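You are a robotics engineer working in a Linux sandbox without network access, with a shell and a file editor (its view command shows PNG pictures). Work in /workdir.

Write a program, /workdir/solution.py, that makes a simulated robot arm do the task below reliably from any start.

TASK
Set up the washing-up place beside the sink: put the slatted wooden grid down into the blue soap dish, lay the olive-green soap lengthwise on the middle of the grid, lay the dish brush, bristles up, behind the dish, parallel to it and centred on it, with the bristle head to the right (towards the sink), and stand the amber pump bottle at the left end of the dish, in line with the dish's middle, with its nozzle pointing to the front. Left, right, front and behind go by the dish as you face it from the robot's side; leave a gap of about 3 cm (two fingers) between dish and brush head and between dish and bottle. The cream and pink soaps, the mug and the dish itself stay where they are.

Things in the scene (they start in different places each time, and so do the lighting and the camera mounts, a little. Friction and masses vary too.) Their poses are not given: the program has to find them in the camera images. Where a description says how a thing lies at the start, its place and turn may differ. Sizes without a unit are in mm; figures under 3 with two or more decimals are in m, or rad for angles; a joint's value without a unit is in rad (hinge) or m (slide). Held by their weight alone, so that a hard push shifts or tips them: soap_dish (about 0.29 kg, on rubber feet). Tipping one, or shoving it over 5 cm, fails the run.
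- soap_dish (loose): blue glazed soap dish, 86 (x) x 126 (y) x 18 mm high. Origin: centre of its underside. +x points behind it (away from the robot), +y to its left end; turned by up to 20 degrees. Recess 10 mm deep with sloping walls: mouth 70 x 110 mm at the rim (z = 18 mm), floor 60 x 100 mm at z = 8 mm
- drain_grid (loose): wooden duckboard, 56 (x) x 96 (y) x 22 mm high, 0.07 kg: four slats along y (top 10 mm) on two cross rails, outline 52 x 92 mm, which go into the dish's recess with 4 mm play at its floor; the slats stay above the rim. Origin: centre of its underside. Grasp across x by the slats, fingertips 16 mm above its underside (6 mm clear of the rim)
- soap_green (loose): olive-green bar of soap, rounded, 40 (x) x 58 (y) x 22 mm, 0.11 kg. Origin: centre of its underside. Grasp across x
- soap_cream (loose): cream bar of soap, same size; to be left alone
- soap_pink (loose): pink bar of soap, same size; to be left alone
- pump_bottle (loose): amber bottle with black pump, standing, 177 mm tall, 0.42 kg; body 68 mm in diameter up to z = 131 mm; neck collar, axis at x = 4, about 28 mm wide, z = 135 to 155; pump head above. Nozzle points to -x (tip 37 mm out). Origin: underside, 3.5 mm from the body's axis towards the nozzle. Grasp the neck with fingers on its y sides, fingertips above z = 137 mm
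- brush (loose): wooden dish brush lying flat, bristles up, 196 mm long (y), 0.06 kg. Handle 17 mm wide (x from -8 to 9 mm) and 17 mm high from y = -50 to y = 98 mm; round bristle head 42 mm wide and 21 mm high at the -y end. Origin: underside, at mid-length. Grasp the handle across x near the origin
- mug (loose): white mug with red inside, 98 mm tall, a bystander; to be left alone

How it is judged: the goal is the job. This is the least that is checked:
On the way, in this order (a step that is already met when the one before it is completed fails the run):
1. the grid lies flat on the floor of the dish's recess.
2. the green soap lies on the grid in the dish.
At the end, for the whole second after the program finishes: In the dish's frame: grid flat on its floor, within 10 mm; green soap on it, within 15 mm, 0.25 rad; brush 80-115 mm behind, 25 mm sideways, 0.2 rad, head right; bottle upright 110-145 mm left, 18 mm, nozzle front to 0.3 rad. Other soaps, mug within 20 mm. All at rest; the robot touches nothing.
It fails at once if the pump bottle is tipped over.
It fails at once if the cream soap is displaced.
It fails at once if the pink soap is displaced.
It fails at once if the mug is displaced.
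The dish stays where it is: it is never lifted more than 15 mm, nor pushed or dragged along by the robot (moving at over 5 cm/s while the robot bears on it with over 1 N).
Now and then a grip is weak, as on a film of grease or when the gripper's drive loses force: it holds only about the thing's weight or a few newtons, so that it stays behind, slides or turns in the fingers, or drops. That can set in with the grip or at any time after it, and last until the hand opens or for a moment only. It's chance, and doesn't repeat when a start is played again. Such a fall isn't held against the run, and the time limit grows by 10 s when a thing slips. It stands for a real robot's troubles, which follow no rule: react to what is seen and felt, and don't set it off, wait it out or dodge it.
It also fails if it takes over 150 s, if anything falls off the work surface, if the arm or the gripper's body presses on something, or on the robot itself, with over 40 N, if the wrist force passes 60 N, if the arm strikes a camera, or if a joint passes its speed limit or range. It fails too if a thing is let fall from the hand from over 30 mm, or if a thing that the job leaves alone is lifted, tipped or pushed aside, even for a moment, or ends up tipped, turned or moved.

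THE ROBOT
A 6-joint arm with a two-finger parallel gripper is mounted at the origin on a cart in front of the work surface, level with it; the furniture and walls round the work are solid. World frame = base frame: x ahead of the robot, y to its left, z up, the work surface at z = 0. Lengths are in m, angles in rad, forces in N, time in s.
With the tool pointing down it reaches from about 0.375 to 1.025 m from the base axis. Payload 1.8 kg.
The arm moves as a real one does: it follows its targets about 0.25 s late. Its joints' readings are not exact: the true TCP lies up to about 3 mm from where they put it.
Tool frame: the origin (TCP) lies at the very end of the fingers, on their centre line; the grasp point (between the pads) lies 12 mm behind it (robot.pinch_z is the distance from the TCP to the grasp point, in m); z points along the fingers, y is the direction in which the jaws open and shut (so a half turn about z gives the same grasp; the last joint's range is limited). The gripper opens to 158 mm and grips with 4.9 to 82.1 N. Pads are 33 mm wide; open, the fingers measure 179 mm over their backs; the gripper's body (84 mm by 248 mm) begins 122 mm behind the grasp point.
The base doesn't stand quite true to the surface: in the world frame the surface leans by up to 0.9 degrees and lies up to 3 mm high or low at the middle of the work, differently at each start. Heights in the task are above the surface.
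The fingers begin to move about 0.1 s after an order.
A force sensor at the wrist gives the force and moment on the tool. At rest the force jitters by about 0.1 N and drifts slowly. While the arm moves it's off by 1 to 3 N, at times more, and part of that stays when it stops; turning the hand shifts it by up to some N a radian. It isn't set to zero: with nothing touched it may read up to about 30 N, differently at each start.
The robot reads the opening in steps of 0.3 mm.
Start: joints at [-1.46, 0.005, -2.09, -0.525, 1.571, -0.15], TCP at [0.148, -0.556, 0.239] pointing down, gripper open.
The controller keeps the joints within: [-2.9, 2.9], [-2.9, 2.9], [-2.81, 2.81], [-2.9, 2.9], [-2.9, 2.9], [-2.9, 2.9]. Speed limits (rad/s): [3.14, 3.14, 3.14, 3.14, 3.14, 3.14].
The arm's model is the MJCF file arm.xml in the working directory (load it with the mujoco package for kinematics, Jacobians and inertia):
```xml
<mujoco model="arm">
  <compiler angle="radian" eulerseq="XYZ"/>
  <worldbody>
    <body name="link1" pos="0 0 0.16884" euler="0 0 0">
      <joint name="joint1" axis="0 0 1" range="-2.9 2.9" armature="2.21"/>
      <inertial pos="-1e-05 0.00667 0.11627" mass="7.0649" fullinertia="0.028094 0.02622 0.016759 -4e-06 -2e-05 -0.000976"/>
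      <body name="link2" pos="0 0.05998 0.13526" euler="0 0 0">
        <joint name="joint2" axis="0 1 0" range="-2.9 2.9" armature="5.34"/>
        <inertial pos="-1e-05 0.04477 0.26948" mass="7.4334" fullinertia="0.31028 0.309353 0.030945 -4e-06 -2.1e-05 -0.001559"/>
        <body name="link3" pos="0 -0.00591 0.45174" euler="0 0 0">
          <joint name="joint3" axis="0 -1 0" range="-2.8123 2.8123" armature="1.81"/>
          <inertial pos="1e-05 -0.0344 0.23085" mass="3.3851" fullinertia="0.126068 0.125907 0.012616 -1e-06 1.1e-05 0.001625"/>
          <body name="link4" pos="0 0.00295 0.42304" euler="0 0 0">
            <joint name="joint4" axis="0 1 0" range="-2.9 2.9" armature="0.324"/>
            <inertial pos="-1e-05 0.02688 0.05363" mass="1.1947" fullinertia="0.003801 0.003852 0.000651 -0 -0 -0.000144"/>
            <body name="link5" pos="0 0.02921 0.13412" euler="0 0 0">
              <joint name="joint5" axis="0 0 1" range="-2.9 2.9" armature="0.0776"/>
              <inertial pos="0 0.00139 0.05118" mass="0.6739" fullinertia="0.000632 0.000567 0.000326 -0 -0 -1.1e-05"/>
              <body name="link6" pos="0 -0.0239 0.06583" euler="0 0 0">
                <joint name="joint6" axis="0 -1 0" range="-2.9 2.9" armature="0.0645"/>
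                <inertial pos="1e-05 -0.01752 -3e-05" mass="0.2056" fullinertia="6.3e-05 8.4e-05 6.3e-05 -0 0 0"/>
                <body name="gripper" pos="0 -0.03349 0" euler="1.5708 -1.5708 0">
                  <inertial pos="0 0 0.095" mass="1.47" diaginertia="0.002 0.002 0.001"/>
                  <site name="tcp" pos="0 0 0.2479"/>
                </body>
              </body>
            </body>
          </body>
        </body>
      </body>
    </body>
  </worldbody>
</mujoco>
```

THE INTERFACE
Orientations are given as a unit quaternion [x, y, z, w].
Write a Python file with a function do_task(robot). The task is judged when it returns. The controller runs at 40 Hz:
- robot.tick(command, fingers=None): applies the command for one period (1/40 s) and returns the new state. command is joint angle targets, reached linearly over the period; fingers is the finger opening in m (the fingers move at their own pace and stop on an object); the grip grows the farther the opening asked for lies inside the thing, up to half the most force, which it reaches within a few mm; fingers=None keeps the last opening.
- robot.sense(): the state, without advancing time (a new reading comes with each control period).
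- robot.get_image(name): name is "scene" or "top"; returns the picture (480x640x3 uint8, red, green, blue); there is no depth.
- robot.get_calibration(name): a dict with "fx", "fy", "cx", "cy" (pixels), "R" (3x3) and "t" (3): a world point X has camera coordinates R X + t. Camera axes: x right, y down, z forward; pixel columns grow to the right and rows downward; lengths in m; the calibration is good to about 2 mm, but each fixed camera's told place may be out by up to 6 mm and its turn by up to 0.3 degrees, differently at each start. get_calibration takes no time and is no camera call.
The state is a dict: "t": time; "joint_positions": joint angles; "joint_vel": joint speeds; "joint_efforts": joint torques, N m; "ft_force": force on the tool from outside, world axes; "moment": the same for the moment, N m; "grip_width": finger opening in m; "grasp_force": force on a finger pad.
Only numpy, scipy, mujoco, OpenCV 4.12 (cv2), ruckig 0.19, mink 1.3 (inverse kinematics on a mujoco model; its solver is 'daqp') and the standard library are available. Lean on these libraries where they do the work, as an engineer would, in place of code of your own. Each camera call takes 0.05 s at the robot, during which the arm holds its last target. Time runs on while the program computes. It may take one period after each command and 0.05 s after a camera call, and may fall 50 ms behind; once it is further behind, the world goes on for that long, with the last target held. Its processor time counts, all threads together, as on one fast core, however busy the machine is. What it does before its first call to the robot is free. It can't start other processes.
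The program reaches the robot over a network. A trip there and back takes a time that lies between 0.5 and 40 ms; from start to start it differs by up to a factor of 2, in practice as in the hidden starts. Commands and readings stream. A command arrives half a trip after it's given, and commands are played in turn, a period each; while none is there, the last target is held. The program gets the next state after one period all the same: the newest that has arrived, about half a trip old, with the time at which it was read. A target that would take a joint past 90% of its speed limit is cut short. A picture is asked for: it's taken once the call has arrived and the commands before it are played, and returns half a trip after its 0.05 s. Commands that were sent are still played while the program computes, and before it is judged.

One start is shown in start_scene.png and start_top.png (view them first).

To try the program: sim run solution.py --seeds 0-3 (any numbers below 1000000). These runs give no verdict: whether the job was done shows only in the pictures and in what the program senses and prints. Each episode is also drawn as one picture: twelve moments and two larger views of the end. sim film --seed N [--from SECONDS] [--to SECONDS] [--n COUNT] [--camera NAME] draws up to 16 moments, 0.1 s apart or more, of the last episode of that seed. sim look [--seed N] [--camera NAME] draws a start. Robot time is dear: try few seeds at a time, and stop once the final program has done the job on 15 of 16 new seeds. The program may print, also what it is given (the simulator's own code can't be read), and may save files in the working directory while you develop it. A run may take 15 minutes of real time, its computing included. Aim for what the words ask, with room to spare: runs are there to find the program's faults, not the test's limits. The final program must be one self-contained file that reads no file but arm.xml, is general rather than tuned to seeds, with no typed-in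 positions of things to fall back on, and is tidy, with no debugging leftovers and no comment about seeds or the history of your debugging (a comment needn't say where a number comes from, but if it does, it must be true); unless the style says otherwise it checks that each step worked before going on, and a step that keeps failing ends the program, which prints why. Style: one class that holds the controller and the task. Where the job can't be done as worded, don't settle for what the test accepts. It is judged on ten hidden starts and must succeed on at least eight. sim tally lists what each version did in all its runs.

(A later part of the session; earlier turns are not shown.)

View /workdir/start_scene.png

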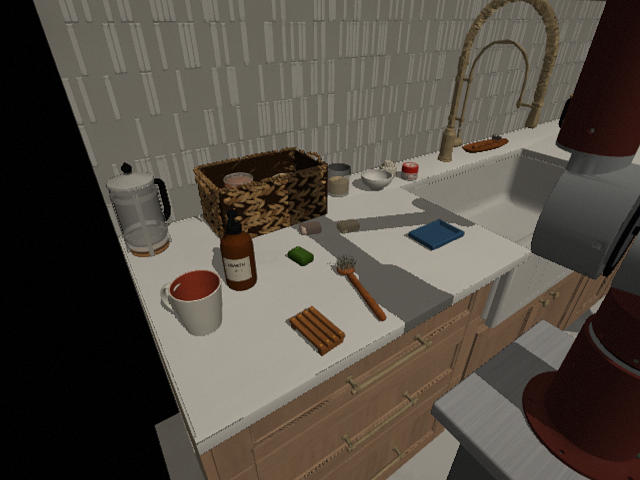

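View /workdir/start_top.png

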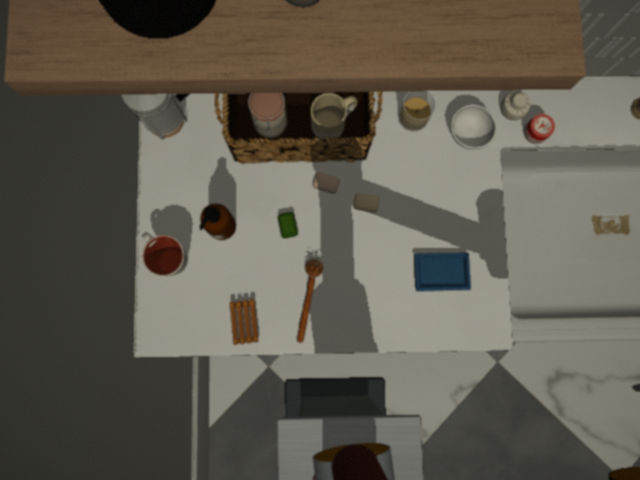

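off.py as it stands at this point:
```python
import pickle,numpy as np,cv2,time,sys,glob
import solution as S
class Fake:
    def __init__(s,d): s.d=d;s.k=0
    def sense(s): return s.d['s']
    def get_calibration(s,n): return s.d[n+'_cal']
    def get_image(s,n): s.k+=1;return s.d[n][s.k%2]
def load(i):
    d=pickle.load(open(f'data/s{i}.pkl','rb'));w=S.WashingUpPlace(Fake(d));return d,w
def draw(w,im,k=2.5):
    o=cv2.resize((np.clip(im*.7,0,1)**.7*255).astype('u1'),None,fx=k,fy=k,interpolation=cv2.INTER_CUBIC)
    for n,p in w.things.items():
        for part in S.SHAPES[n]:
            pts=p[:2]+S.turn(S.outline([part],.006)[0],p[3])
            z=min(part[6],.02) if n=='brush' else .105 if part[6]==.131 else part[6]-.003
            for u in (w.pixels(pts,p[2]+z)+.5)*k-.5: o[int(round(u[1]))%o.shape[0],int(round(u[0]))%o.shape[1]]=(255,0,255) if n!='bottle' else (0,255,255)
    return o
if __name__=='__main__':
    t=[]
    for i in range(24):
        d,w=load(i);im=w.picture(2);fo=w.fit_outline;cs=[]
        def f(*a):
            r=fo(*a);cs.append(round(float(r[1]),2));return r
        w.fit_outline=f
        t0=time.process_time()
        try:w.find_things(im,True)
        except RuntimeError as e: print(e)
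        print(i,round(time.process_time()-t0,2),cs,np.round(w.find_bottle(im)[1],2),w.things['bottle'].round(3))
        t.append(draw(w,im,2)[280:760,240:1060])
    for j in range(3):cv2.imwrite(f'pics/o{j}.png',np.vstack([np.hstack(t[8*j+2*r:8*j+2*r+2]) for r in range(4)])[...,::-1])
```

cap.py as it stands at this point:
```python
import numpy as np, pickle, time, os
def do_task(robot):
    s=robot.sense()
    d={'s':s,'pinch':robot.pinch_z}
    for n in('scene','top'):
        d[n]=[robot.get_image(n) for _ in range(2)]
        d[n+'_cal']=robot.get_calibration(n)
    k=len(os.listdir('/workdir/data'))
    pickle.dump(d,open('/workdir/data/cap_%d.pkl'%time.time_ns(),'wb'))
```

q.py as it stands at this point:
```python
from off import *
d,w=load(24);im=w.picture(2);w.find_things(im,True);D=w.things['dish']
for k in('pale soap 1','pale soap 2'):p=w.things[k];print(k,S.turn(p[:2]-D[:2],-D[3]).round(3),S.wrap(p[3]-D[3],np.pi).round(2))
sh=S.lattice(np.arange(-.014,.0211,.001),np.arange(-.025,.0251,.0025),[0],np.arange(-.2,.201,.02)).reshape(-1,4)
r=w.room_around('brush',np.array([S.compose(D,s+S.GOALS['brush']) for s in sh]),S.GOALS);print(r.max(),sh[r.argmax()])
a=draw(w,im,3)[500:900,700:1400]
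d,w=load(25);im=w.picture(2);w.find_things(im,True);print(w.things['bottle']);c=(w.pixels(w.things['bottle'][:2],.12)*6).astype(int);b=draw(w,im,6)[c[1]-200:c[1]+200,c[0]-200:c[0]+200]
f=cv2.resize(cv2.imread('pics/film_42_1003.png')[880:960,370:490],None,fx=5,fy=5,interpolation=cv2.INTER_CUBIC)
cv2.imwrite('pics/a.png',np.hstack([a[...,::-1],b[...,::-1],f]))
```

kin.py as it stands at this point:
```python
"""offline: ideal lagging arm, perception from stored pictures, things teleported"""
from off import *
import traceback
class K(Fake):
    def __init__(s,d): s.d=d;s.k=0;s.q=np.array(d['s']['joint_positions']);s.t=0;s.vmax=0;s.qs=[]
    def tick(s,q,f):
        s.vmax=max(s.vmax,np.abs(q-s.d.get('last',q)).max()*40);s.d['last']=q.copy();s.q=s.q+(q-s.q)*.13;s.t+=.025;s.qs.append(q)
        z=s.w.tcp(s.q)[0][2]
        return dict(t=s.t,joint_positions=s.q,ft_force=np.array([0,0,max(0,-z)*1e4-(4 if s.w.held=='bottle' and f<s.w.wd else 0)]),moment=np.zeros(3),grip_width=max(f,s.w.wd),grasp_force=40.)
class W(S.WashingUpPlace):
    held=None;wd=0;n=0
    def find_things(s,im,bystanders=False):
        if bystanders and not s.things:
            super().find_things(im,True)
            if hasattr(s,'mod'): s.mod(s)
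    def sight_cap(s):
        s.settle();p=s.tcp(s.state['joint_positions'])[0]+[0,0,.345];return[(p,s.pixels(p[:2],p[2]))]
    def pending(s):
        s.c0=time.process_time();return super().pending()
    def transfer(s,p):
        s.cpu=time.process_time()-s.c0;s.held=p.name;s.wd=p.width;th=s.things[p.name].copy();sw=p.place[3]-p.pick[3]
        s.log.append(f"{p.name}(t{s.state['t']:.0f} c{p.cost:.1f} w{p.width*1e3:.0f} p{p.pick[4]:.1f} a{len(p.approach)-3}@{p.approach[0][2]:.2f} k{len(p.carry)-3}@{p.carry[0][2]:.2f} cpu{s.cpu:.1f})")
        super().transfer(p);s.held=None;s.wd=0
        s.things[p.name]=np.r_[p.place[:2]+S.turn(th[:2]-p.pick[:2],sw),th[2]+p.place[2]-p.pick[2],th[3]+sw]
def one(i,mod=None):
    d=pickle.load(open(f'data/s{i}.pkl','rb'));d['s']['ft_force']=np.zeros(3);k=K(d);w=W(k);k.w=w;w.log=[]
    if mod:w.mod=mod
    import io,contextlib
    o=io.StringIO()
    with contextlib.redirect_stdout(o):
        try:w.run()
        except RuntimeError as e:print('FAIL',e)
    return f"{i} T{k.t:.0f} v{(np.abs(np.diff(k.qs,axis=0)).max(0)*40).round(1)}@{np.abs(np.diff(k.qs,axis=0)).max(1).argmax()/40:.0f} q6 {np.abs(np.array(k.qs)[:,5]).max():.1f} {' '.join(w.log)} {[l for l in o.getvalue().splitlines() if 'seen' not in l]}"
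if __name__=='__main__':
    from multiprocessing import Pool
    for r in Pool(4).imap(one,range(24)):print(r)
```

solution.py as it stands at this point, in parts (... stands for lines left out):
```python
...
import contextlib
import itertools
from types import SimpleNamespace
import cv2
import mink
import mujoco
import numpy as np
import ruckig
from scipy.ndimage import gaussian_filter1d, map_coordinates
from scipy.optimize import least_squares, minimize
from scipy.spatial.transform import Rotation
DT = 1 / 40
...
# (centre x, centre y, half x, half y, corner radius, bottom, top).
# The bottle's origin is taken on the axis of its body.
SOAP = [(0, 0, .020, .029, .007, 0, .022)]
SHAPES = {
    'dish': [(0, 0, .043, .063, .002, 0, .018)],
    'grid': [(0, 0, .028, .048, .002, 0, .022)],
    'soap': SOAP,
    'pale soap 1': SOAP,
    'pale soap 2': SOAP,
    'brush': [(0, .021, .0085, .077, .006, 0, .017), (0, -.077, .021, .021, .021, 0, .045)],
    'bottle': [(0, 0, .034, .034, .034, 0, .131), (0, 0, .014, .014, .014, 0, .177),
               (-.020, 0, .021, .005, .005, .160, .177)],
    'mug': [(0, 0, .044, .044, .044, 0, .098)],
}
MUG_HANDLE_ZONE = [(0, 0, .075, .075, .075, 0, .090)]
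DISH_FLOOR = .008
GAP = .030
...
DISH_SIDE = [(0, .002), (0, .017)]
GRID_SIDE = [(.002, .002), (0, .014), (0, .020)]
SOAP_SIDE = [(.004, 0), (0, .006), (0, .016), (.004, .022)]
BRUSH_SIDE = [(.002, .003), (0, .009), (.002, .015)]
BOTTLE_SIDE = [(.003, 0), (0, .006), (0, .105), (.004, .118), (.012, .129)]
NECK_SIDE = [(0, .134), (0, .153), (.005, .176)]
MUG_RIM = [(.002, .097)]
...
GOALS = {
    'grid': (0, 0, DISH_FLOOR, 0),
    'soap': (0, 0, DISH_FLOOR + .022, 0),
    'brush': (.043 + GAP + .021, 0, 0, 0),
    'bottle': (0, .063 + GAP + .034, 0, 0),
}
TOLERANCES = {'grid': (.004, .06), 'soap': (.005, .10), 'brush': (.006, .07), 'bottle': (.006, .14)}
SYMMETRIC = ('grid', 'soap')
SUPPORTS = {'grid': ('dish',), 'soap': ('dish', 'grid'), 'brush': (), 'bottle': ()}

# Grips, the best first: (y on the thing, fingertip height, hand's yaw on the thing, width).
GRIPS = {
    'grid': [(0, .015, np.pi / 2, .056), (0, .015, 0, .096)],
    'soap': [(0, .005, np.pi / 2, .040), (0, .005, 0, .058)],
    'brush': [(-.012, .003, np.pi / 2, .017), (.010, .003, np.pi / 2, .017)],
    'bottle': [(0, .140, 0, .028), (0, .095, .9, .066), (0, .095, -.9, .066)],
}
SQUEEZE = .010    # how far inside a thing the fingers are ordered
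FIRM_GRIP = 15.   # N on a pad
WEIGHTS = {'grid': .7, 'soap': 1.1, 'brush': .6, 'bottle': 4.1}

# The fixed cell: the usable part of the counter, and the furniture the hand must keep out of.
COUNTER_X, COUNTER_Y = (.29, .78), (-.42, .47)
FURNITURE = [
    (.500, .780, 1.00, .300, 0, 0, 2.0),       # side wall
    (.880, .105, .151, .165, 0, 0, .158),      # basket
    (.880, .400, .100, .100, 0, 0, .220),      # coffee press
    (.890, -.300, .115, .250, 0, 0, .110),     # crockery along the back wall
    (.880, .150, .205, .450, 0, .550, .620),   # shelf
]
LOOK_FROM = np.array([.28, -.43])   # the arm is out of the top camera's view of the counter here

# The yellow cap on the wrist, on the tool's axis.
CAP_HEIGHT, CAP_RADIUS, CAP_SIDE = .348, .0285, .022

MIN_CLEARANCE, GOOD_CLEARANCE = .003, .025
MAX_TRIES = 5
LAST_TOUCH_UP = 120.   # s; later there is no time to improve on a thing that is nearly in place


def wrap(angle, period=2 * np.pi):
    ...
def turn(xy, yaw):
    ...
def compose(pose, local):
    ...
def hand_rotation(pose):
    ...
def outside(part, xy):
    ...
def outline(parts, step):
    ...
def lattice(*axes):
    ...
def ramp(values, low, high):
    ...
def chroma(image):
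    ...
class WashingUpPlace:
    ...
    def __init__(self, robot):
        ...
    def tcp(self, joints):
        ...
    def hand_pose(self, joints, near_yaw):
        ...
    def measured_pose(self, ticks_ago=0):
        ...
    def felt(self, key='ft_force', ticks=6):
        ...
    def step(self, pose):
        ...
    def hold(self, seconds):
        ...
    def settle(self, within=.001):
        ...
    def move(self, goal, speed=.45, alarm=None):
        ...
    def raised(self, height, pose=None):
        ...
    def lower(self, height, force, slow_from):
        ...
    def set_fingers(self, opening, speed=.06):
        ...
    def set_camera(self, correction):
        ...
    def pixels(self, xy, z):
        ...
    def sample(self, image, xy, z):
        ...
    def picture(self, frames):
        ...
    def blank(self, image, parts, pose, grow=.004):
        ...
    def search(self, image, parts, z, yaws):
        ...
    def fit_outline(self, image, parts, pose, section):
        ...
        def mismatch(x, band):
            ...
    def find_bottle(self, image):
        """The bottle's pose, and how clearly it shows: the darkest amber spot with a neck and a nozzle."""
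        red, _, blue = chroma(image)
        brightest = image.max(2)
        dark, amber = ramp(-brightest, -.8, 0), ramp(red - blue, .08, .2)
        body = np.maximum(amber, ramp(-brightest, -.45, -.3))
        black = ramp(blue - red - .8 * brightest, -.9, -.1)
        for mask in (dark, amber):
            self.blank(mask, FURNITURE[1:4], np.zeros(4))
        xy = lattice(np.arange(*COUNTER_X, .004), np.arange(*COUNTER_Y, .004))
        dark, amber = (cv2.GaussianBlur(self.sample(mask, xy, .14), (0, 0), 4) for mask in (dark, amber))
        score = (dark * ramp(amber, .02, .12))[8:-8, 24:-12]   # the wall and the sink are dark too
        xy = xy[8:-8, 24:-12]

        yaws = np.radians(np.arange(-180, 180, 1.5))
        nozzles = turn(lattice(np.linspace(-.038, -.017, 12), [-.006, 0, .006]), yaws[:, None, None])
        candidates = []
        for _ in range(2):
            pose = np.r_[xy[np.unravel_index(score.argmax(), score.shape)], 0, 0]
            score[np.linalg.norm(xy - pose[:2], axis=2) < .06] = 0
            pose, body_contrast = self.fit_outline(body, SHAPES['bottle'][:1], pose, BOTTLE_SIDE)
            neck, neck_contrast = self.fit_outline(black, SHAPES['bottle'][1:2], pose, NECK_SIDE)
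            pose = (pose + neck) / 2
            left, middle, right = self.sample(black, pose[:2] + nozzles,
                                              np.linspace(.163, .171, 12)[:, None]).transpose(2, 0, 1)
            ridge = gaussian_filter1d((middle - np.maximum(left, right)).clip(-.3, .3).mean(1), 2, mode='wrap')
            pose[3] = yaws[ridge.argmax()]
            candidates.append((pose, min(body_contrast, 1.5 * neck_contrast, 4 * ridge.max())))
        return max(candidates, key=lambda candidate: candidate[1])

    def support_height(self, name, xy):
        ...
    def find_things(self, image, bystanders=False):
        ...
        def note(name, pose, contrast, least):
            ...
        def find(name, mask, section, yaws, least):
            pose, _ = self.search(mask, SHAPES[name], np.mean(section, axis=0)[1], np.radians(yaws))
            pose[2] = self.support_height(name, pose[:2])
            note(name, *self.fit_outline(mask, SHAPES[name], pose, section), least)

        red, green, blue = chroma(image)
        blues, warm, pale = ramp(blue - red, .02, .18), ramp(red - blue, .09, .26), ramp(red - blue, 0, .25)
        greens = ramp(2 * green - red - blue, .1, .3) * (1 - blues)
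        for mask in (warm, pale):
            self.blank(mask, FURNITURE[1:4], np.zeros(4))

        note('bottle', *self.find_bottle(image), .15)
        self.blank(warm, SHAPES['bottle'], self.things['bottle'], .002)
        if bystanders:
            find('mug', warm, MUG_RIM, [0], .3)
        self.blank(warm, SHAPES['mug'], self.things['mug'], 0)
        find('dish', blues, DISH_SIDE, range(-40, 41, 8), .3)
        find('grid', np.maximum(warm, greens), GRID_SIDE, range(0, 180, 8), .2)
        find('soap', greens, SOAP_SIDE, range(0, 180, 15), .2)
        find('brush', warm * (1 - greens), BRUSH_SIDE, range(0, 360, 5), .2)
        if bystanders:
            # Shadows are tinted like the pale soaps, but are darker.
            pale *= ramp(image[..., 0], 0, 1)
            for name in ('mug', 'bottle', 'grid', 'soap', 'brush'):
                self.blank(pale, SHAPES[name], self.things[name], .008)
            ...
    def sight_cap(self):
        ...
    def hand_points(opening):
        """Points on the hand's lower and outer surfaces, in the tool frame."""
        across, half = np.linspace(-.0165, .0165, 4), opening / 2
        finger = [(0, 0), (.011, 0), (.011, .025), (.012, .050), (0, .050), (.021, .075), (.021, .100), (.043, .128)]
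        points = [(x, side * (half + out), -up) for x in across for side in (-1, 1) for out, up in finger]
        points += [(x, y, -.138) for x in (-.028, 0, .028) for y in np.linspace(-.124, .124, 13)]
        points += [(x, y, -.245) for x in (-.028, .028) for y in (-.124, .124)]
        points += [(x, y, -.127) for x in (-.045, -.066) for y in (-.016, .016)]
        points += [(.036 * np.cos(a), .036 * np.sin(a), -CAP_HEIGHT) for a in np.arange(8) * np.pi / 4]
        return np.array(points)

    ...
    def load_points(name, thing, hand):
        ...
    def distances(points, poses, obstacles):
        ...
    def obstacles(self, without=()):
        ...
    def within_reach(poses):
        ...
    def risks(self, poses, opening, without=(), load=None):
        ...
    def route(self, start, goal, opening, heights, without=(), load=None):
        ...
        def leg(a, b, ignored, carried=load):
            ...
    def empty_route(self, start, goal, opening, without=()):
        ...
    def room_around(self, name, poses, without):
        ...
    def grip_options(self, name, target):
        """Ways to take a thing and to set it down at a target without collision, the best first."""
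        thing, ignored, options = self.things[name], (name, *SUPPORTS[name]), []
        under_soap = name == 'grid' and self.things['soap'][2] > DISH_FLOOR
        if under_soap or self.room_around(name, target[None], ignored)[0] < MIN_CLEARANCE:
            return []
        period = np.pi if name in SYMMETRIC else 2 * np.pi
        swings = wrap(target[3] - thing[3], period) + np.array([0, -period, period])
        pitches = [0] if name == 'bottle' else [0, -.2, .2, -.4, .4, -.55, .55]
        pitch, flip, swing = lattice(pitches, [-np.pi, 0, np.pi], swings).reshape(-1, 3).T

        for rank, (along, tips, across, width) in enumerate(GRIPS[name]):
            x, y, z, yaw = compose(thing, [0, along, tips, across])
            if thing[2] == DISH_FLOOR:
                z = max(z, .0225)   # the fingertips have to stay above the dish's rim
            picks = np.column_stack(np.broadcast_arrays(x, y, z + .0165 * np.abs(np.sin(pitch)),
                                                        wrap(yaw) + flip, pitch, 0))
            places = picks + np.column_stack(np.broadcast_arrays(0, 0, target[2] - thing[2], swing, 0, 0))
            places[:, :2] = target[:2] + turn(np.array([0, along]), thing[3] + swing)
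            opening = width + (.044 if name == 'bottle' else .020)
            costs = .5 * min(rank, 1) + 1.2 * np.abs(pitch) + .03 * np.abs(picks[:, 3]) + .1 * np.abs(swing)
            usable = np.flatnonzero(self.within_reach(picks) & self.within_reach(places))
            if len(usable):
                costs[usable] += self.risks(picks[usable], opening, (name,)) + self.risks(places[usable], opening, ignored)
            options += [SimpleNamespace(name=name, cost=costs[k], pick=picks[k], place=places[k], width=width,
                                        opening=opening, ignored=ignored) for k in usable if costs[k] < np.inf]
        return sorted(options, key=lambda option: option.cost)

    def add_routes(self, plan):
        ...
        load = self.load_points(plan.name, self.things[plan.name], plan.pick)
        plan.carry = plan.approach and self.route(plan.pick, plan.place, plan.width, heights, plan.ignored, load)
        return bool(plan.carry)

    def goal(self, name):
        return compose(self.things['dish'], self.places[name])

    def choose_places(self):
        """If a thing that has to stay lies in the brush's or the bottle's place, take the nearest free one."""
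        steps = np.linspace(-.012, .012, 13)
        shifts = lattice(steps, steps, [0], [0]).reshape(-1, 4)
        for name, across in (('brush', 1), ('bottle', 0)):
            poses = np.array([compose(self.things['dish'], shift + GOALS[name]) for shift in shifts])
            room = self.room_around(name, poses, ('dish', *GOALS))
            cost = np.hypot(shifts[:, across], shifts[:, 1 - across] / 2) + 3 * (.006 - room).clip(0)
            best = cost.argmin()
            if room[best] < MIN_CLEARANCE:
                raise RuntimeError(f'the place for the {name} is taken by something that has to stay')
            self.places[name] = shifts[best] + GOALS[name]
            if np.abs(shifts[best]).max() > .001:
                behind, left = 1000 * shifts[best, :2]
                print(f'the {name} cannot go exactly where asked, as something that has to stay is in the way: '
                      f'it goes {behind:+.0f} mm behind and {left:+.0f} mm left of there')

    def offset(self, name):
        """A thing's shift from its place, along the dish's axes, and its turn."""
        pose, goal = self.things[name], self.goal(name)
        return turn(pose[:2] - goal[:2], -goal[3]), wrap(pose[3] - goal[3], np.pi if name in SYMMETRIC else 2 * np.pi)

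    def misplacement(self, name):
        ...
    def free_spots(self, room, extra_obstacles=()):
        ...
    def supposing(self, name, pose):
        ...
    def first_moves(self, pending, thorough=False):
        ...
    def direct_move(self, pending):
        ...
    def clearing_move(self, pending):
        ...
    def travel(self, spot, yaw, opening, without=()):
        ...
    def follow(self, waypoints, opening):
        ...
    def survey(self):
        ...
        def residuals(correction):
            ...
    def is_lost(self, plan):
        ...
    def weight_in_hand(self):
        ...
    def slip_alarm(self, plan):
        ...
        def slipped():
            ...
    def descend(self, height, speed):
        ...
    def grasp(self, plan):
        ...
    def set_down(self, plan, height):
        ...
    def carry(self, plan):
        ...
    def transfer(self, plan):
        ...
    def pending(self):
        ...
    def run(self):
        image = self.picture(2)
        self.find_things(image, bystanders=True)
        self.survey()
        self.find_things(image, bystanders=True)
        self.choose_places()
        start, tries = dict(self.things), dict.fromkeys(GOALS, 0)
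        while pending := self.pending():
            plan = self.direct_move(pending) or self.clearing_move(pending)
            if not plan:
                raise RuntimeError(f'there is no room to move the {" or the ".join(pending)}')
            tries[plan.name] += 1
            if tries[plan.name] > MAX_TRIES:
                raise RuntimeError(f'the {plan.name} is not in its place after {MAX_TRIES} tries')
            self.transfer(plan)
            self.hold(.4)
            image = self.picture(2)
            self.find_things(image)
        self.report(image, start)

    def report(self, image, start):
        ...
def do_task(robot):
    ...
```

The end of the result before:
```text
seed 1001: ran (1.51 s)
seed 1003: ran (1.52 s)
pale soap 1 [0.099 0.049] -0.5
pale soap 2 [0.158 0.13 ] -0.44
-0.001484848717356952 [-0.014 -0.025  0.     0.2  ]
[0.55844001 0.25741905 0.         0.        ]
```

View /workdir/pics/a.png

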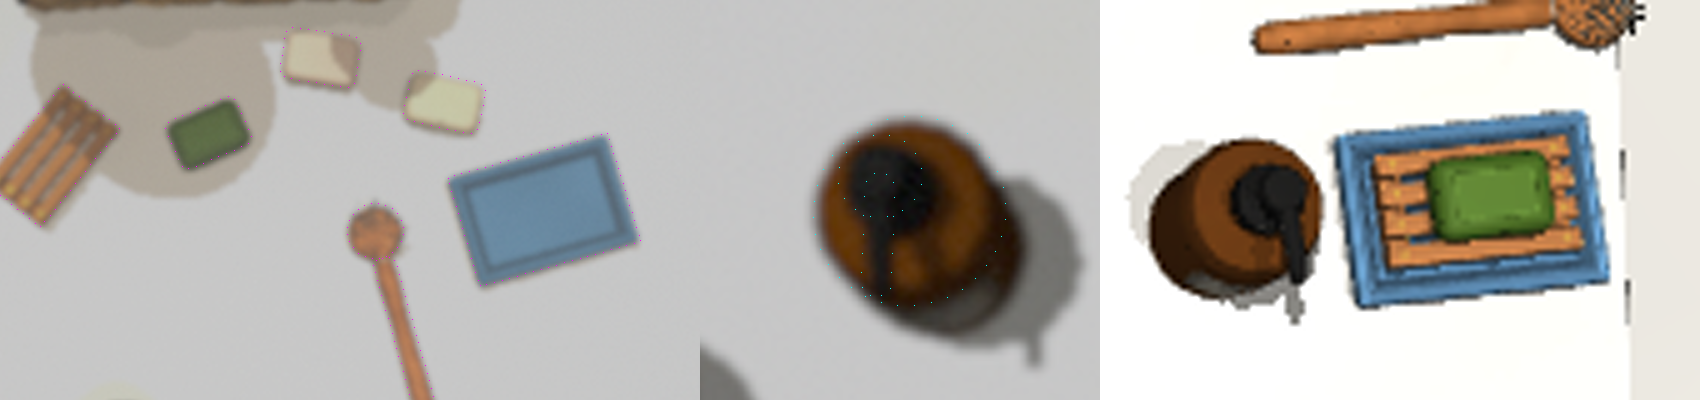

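```bash
cd /workdir; cat > nz.py <<'E'
import pickle,glob,numpy as np,types
src=open('solution.py').read()
from off import Fake
D=[]
for f in sorted(glob.glob('logs/*')):
    L=pickle.load(open(f,'rb'));ev=L['ev']
    b=[n for n,a in ev if a[0]=='bottle']
    if len(b)!=1 or any(a[0]=='  INJECT' and n>b[0] for n,a in ev):continue
    c=np.array(L['cmd']);g=[n for n,a in ev if a[0]==' grip' and n>b[0]][0];e=[n for n,a in ev if a[0]=='lower' and n>b[0]][0]
    D.append((L,[p for n,p in L['pics'] if n<=b[0]][-1].astype('f4'),[p for n,p in L['pics'] if n>e][0].astype('f4'),c[e-2]-c[g-2]))
for z0,z1 in((.163,.171),(.167,.174),(.171,.176),(.175,.178)):
    S=types.ModuleType('S');exec(src.replace('np.linspace(.163, .171, 12)',f'np.linspace({z0},{z1},12)'),S.__dict__);r=[];xy=[]
    for L,a,b,d in D:
        w=S.WashingUpPlace(Fake({'s':L['h'][0],'top_cal':L['cal']}));w.counter_R=L['R'];w.counter_t=L['t'];w.set_camera(L['corr'])
        e=w.find_bottle(b)[0]-w.find_bottle(a)[0];r.append(e[3]-d[3]);xy.append(e[:2]-d[:2])
    print(z0,z1,np.round(r,2),np.mean(r).round(3),np.std(r).round(3))
print((np.array(xy).T*1e3).round(1))
E
python nz.py
```

```text
0.163 0.171 [ 0.08 -0.03  0.03  0.04  0.04  0.05  0.04  0.04] 0.037 0.028
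0.167 0.174 [ 0.06 -0.    0.03  0.01  0.04  0.05  0.04  0.04] 0.034 0.018
0.171 0.176 [ 0.   -0.03 -0.02 -0.04  0.01  0.03  0.01  0.01] -0.002 0.022
0.175 0.178 [ 0.   -0.03 -0.05 -0.07 -0.01  0.    0.01 -0.01] -0.018 0.025
[[-0.9  1.1  1.9  0.8  2.3 -0.1  4.9  4.6]
 [ 2.1  1.3  2.5  3.1  1.8  1.7  2.   2.1]]
```

```bash
cd /workdir; sed -i 's/np.linspace(.163, .171, 12)/np.linspace(.170, .175, 12)/' solution.py; cat > cp.py <<'E'
import pickle,glob,numpy as np,cv2,solution as S
from scipy.optimize import least_squares
from off import Fake
Ls=[pickle.load(open(f,'rb')) for f in sorted(glob.glob('logs/*'))]
for op,side,H in((0,.022,.348),(1,.022,.348),(1,.030,.348),(1,.014,.348),(1,.030,.352),(1,.022,.352),(1,.022,.344)):
    E=[];C=[];RS=[]
    for L in Ls:
        w=S.WashingUpPlace(Fake({'s':L['h'][0],'top_cal':L['cal']}));sg=[]
        for n,im in L['pics'][1:7]:
            p,R=w.tcp(L['h'][n+1]['joint_positions']);cap=p-H*R[:,2];r,g,b=S.chroma(im.astype('f4'));m=S.ramp(g-b,.08,.24)
            if op:m=cv2.morphologyEx(m,cv2.MORPH_OPEN,cv2.getStructuringElement(cv2.MORPH_ELLIPSE,(21,21)))
            pose=np.r_[cap,0]
            for _ in range(2):pose,c=w.fit_outline(m,[(0,0,.0285,.0285,.0285)],pose,[(0,0),(0,-side)])
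            sg.append((cap,w.pixels(pose[:2],pose[2])))
        def res(c):
            w.set_camera(c);return np.r_[np.ravel([(w.pixels(a[:2],a[2])-p)/.4 for a,p in sg]),c[:3]/.0035,c[3:]/.0025]
        f=least_squares(res,np.zeros(6),x_scale=.003,loss='soft_l1',f_scale=2);C.append(f.x);RS.append(np.std(f.fun[:12])*.4)
        # where the soap was let go, against where this calibration sees it
        ev=L['ev'];k=[(n,a) for n,a in ev if a[0]=='soap'][-1]
        if k[1][4]!=.04 or any(a[0]=='  INJECT' and n>k[0] and n<k[0]+500 for n,a in ev):continue
        e=[n for n,a in ev if a[0]=='lower' and n>k[0]][0];c=L['cmd'][e-2];th=[a[1] for n,a in ev if a[0]=='things' and n>e][0]
        w.counter_R=L['R'];w.counter_t=L['t'];w.set_camera(L['corr']);px=w.pixels(th['soap'][:2],.04);w.set_camera(f.x)
        xy=least_squares(lambda x:w.pixels(x,.04)-px,th['soap'][:2]).x;E.append(S.turn(xy-c[:2],-th['dish'][3])[0]*1e3)
    print(op,side,H,'corr',(np.mean(C,0)*1e3).round(1),'res',np.mean(RS).round(2),'err',np.round(E,1),np.mean(E).round(2),np.std(E).round(2))
E
python cp.py
```

```text
0 0.022 0.348 corr [ 1.4 -1.9 -0.2  0.9 -0.9  1.6] res 0.24 err [0.5 2.1 1.  1.  0.5 2.  2.2 1.3 1.5 1. ] 1.3 0.6
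1 0.022 0.348 corr [ 1.6 -1.9 -0.2  0.9 -0.9  1.5] res 0.29 err [1.  2.3 1.1 1.1 0.8 2.  2.5 1.6 1.6 1.2] 1.53 0.55
1 0.03 0.348 corr [ 1.8 -2.  -3.5  0.8 -1.1  1.5] res 0.29 err [1.  1.6 0.4 0.2 0.5 1.6 1.7 0.9 1.  0.7] 0.96 0.5
1 0.014 0.348 corr [ 1.6 -1.8  3.2  1.  -0.8  1.6] res 0.3 err [1.  3.  1.9 2.  1.  2.3 3.1 2.1 2.2 1.7] 2.03 0.66
1 0.03 0.352 corr [ 1.7 -1.9  0.3  0.9 -1.   1.5] res 0.29 err [1.  2.3 1.2 1.2 0.7 2.  2.6 1.5 1.7 1.3] 1.56 0.58
1 0.022 0.352 corr [ 1.6 -1.8  3.6  1.  -0.8  1.5] res 0.29 err [1.1 3.  1.9 2.1 1.  2.4 3.4 2.2 2.3 1.8] 2.12 0.71
1 0.022 0.344 corr [ 1.7 -2.  -3.9  0.8 -1.   1.5] res 0.29 err [1.  1.5 0.3 0.1 0.6 1.6 1.6 0.9 1.  0.6] 0.92 0.5
```

```bash
cd /workdir; python - <<'E'
s=open('solution.py').read()
def rep(a,b):
    global s
    assert s.count(a)==1,a
    s=s.replace(a,b)
a=s.index("    def choose_places");b=s.index("    def offset(")
s=s[:a]+'''    def choose_place(self, name, others):
        """If something that has to stay lies in a thing's place, take the nearest free one and say so.

        `others` are the things that will have been moved away by then.
        """
        dish, asked = self.things['dish'], self.goal(name)
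        if self.room_around(name, asked[None], others)[0] > .005:
            return
        turns = np.linspace(-.2, .2, 11) if name == 'brush' else [0]
        shifts = lattice(np.linspace(-.05, .05, 51), np.linspace(-.04, .04, 21), [0], turns).reshape(-1, 4)
        local = shifts + GOALS[name]
        poses = np.c_[dish[:2] + turn(local[:, :2], dish[3]), dish[2:] + local[:, 2:]]
        room = self.room_around(name, poses, others)
        scales = [.014, .022, 1, .17] if name == 'brush' else [.015, .015, 1, 1]
        costs = np.linalg.norm(shifts / scales, 4, axis=1) + 150 * (.006 - room).clip(0)
        usable = np.flatnonzero((room > MIN_CLEARANCE) & (poses[:, 1] > min(asked[1], SINK_EDGE + .05) - .001))
        for k in usable[np.argsort(costs[usable])][:200]:
            for along, tips, across, width in GRIPS[name]:
                hand = np.r_[compose(poses[k], [0, along, tips, across]), 0, 0]
                hand[3] = wrap(hand[3], np.pi)
                if self.risks(hand[None], width + .02, others)[0] < np.inf:
                    self.places[name] = local[k]
                    print(f'the {name} cannot go where asked, as something that has to stay is in the way: it goes '
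                          f'{1000 * shifts[k, 0]:+.0f} mm behind, {1000 * shifts[k, 1]:+.0f} mm left and '
                          f'{shifts[k, 3]:+.2f} rad turned from there')
                    return
        raise RuntimeError(f'there is no free place for the {name} near the dish')

'''+s[b:]
rep("        self.choose_places()\n","""        self.choose_place('brush', tuple(GOALS))
        with self.supposing('brush', self.goal('brush')):
            self.choose_place('bottle', ('grid', 'soap', 'bottle'))
""")
rep("FURNITURE = [","SINK_EDGE = -.365\nFURNITURE = [")
rep("# The fixed cell: the usable part of the counter, and the furniture the hand must keep out of.","# The fixed cell: the area that is searched for things, and the furniture the hand must keep out of.")
rep('''                costs[usable] += self.risks(picks[usable], opening, (name,)) + self.risks(places[usable], opening, ignored)
''','''                costs[usable] += self.risks(picks[usable], opening, (name,))
                costs[usable] += self.risks(places[usable], opening, ignored)
''')
rep("'brush': [(-.012, .003, np.pi / 2, .017), (.010, .003, np.pi / 2, .017)],","'brush': [(along, .003, np.pi / 2, .017) for along in (-.012, -.028, .012)],")
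rep("CAP_SIDE = .348,","CAP_SIDE = .346,")
rep('''        across, half = np.linspace''','''        across, half = np.linspace''')
open('solution.py','w').write(s)
E
sed -i 's/range(24)):print/range(26)):print/' kin.py; OMP_NUM_THREADS=1 python kin.py | grep -E "FAIL|cannot" | cut -c1-420; awk 'length>120{print FNR}' solution.py
cat > r3.py <<'E'
"""offline: a pale soap dropped at random near the brush's and the bottle's places"""
from kin import *
def job(n):
    rng=np.random.default_rng(n)
    def mod(w):
        while 1:
            p=S.compose(w.things['dish'],[rng.uniform(.04,.14),rng.uniform(.06,.17),0,0]);p[3]=rng.uniform(-.5,.5)
            if w.room_around('soap',p[None],('pale soap 1',))[0]>.02:break
        w.things['pale soap 1']=p
    return f'{n} '+one([2,4,7,8,10,15,19,21,22,16,17,18][n%12],mod)
if __name__=='__main__':
    from multiprocessing import Pool
    for r in Pool(4).map(job,range(36),1):print(r[:12],r.count('(t'),r[r.rindex('['):].replace('cannot go where asked, as something that has to stay is in the way: it goes',''))
E
OMP_NUM_THREADS=1 timeout 900 python r3.py
```

```text
23 T85 v[1.1 0.7 0.8 0.9 0.7 1.9]@37 q6 2.0 grid(t20 c0.1 w56 p0.0 a0@0.09 k0@0.09 cpu0.2) soap(t35 c0.8 w40 p-0.4 a0@0.09 k0@0.06 cpu0.1) brush(t49 c0.2 w17 p0.0 a0@0.09 k0@0.07 cpu0.2) bottle(t66 c0.0 w28 p0.0 a0@0.20 k1@0.15 cpu0.6) ['the bottle cannot go where asked, as something that has to stay is in the way: it goes -12 mm behind, -12 mm left and +0.00 rad turned from there']
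24 T84 v[1.2 0.7 0.7 0.9 0.  1.1]@70 q6 1.4 grid(t21 c0.1 w56 p0.0 a0@0.12 k1@0.07 cpu0.3) soap(t38 c0.6 w58 p0.0 a0@0.09 k0@0.08 cpu0.1) brush(t53 c0.2 w17 p0.0 a0@0.09 k0@0.05 cpu0.3) bottle(t68 c0.1 w28 p0.0 a0@0.20 k0@0.15 cpu0.0) ['the brush cannot go where asked, as something that has to stay is in the way: it goes +28 mm behind, -32 mm left and -0.20 rad turned from there']
0 2 T83 v[1. 4 ['the brush  -14 mm behind, -8 mm left and +0.16 rad turned from there']
1 4 T81 v[1. 4 ['the bottle  -14 mm behind, -8 mm left and +0.00 rad turned from there']
2 7 T86 v[1. 4 ['the bottle  -12 mm behind, -8 mm left and +0.00 rad turned from there']
3 8 T85 v[1. 4 []
4 10 T86 v[1 4 []
5 15 T85 v[1 4 []
6 19 T88 v[1 4 ['the brush  -14 mm behind, -20 mm left and +0.16 rad turned from there']
7 21 T87 v[1 4 []
8 22 T82 v[1 4 ['the brush  +6 mm behind, -12 mm left and -0.12 rad turned from there']
9 16 T85 v[1 4 ['the brush  -2 mm behind, +0 mm left and +0.00 rad turned from there']
10 17 T84 v[ 4 []
11 18 T86 v[ 4 ['the bottle  -12 mm behind, +4 mm left and +0.00 rad turned from there']
12 2 T83 v[1 4 []
13 4 T81 v[1 4 ['the bottle  -4 mm behind, +0 mm left and +0.00 rad turned from there']
14 7 T85 v[1 4 ['the brush  -2 mm behind, +0 mm left and +0.04 rad turned from there']
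15 8 T85 v[1 4 ['the bottle  -16 mm behind, +12 mm left and +0.00 rad turned from there']
16 10 T85 v[ 4 ['the brush  -14 mm behind, -20 mm left and +0.16 rad turned from there']
17 15 T85 v[ 4 ['the brush  -6 mm behind, +0 mm left and +0.04 rad turned from there']
18 19 T88 v[ 4 []
19 21 T87 v[ 4 []
20 22 T82 v[ 4 ['the brush  +10 mm behind, -16 mm left and -0.12 rad turned from there']
21 16 T87 v[ 4 ['the bottle  -14 mm behind, -12 mm left and +0.00 rad turned from there']
22 17 T85 v[ 4 ['the brush  -4 mm behind, -8 mm left and +0.08 rad turned from there']
23 18 T83 v[ 4 []
24 2 T85 v[1 4 ['the brush  +8 mm behind, -4 mm left and -0.12 rad turned from there']
25 4 T81 v[1 4 ['the bottle  -6 mm behind, +0 mm left and +0.00 rad turned from there']
26 7 T86 v[1 4 ['the brush  +14 mm behind, -12 mm left and -0.16 rad turned from there']
27 8 T86 v[1 4 ['the bottle  -14 mm behind, -16 mm left and +0.00 rad turned from there']
28 10 T86 v[ 4 []
29 15 T85 v[ 4 ['the bottle  -18 mm behind, -12 mm left and +0.00 rad turned from there']
30 19 T88 v[ 4 ['the brush  -12 mm behind, -16 mm left and +0.16 rad turned from there']
31 21 T87 v[ 4 ['the brush  -2 mm behind, +4 mm left and +0.04 rad turned from there']
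32 22 T82 v[ 4 ['the brush  +12 mm behind, -8 mm left and -0.16 rad turned from there']
33 16 T86 v[ 4 ['the brush  +14 mm behind, -16 mm left and -0.16 rad turned from there']
34 17 T87 v[ 4 ['the bottle  -18 mm behind, -8 mm left and +0.00 rad turned from there']
35 18 T85 v[ 4 ['the brush  +6 mm behind, -12 mm left and -0.04 rad turned from there']
```

```bash
cd /workdir; sed -i 's/else \[.015, .015, 1, 1\]/else [.012, .014, 1, 1]/' solution.py; sim run solution.py --seeds 1001,2000-2002 || sim run solution.py --seeds 1001,2000,2001,2002
```

```text
seed 1001: ran (92.22 s, 3.62 s of it while the program computed)
  peaks (forces smoothed over 0.04 s; joint_speed as a share of its limit): {'wrist_N': 21.41, 'joint_speed': 0.37}
  printed:
    the brush cannot go where asked, as something that has to stay is in the way: it goes +28 mm behind, -32 mm left and -0.20 rad turned from there
    grid: seen +1.3 mm, +0.6 mm, +0.00 rad from its place
    soap: seen +1.2 mm, +0.4 mm, +0.00 rad from its place
    brush: seen -0.4 mm, +1.5 mm, +0.00 rad from its place
    bottle: seen -0.0 mm, +1.1 mm, +0.01 rad from its place
    seen to have moved: mug 0.1 mm, dish 0.1 mm, pale soap 1 2.0 mm, pale soap 2 0.1 mm
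seed 2000: ran (92.13 s, 3.98 s of it while the program computed)
  peaks (forces smoothed over 0.04 s; joint_speed as a share of its limit): {'wrist_N': 21.15, 'joint_speed': 0.41}
  printed:
    the brush cannot go where asked, as something that has to stay is in the way: it goes +0 mm behind, -4 mm left and +0.00 rad turned from there
    grid: seen +2.6 mm, -0.5 mm, +0.00 rad from its place
    soap: seen +2.2 mm, -0.2 mm, +0.01 rad from its place
    brush: seen +1.2 mm, -0.9 mm, +0.01 rad from its place
    bottle: seen +2.6 mm, +2.2 mm, +0.05 rad from its place
    seen to have moved: mug 0.1 mm, dish 0.1 mm, pale soap 1 0.5 mm, pale soap 2 0.3 mm
seed 2001: ran (92.85 s, 3.16 s of it while the program computed)
  peaks (forces smoothed over 0.04 s; joint_speed as a share of its limit): {'wrist_N': 21.91, 'joint_speed': 0.54}
  printed:
    grid: the grip is weak
    grid: seen +2.5 mm, -1.9 mm, +0.00 rad from its place
    soap: seen +2.3 mm, -0.1 mm, +0.00 rad from its place
    brush: seen +1.5 mm, +0.4 mm, +0.00 rad from its place
    bottle: seen +1.4 mm, +0.8 mm, +0.05 rad from its place
    seen to have moved: mug 0.0 mm, dish 0.0 mm, pale soap 1 0.0 mm, pale soap 2 0.1 mm
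seed 2002: ran (90.63 s, 3.27 s of it while the program computed)
  peaks (forces smoothed over 0.04 s; joint_speed as a share of its limit): {'wrist_N': 20.47, 'joint_speed': 0.6}
  printed:
    grid: seen +1.1 mm, -0.2 mm, +0.00 rad from its place
    soap: seen +0.8 mm, -0.4 mm, +0.01 rad from its place
    brush: seen +0.9 mm, -0.1 mm, +0.01 rad from its place
    bottle: seen +0.9 mm, +1.3 mm, +0.03 rad from its place
    seen to have moved: mug 0.0 mm, dish 0.0 mm, pale soap 1 0.1 mm, pale soap 2 0.1 mm
seed 1001 drawn, picture: /workdir/pics/film_48_1001.png
seed 2000 drawn, picture: /workdir/pics/film_48_2000.png
seed 2001 drawn, picture: /workdir/pics/film_48_2001.png
seed 2002 drawn, picture: /workdir/pics/film_48_2002.png
4 run
```

```bash
cd /workdir; sim film --seed 1001 --from 0 --to 92.2 --n 2 --camera top; sim run solution.py --seeds 2003-2006
```

```text
picture: /workdir/pics/part_3_1001.png
seed 2003: ran (93.24 s, 3.55 s of it while the program computed)
  peaks (forces smoothed over 0.04 s; joint_speed as a share of its limit): {'wrist_N': 21.29, 'joint_speed': 0.44}
  printed:
    grid: seen +1.9 mm, +1.1 mm, +0.01 rad from its place
    soap: seen +1.4 mm, +1.8 mm, +0.00 rad from its place
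    brush: seen +1.4 mm, +0.8 mm, +0.01 rad from its place
    bottle: seen +1.9 mm, +1.8 mm, +0.02 rad from its place
    seen to have moved: mug 0.0 mm, dish 0.0 mm, pale soap 1 0.2 mm, pale soap 2 0.1 mm
seed 2004: ran (23.08 s, 0.36 s of it while the program computed)
  peaks (forces smoothed over 0.04 s; joint_speed as a share of its limit): {'wrist_N': 21.65, 'joint_speed': 0.29}
  printed:
    stopped: cannot make out the bottle in the top picture
seed 2005: ran (91.52 s, 2.83 s of it while the program computed)
  peaks (forces smoothed over 0.04 s; joint_speed as a share of its limit): {'wrist_N': 20.57, 'joint_speed': 0.61}
  printed:
    grid: seen -0.1 mm, +0.5 mm, +0.01 rad from its place
    soap: seen +0.6 mm, -2.1 mm, -0.00 rad from its place
    brush: seen +0.0 mm, -1.8 mm, +0.00 rad from its place
    bottle: seen +3.2 mm, +2.0 mm, +0.01 rad from its place
    seen to have moved: mug 0.0 mm, dish 0.0 mm, pale soap 1 0.1 mm, pale soap 2 0.2 mm
seed 2006: ran (95.53 s, 3.92 s of it while the program computed)
  peaks (forces smoothed over 0.04 s; joint_speed as a share of its limit): {'wrist_N': 27.43, 'joint_speed': 0.61}
  printed:
    the bottle cannot go where asked, as something that has to stay is in the way: it goes -12 mm behind, -12 mm left and +0.00 rad turned from there
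    grid: seen +1.6 mm, +0.4 mm, -0.00 rad from its place
    soap: seen +1.6 mm, +0.4 mm, +0.01 rad from its place
    brush: seen -0.5 mm, +0.8 mm, +0.00 rad from its place
    bottle: seen +2.8 mm, +1.4 mm, -0.00 rad from its place
    seen to have moved: mug 0.1 mm, dish 0.1 mm, pale soap 1 0.8 mm, pale soap 2 0.1 mm
seed 2003 drawn, picture: /workdir/pics/film_52_2003.png
seed 2004 drawn, picture: /workdir/pics/film_52_2004.png
seed 2005 drawn, picture: /workdir/pics/film_52_2005.png
seed 2006 drawn, picture: /workdir/pics/film_52_2006.png
4 run
```

```bash
cd /workdir; sim run cap.py --seeds 2004 | head -1; mv data/cap_* data/s26.pkl; cat > q.py <<'E'
from off import *
d,w=load(26);im=w.picture(2);fo=w.fit_outline
def f(*a):
    r=fo(*a);print(a[2].round(3),r[0].round(3),round(r[1],2));return r
w.fit_outline=f
p,c=w.find_bottle(im);print(p,c);w.things={'bottle':p}
c=(w.pixels(p[:2],.12)*8).astype(int);b=draw(w,im,8)[c[1]-240:c[1]+240,c[0]-240:c[0]+240]
cv2.imwrite('pics/a.png',np.hstack([d['top'][0],b,d['scene'][0]])[...,::-1])
E
python q.py
```

View /workdir/pics/a.png

View /workdir/pics/part_3_1001.png

```text
seed 2004: ran (1.52 s)
[0.614 0.32  0.    0.   ] [0.628 0.333 0.    0.   ] 0.84
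[0.628 0.333 0.    0.   ] [0.63  0.333 0.    0.   ] 0.35
[0.522 0.404 0.    0.   ] [0.525 0.406 0.    0.   ] 0.63
[0.525 0.406 0.    0.   ] [0.541 0.397 0.    0.   ] 0.13
[ 0.62897412  0.33339197  0.         -0.31415927] 0.5178127959924214
```

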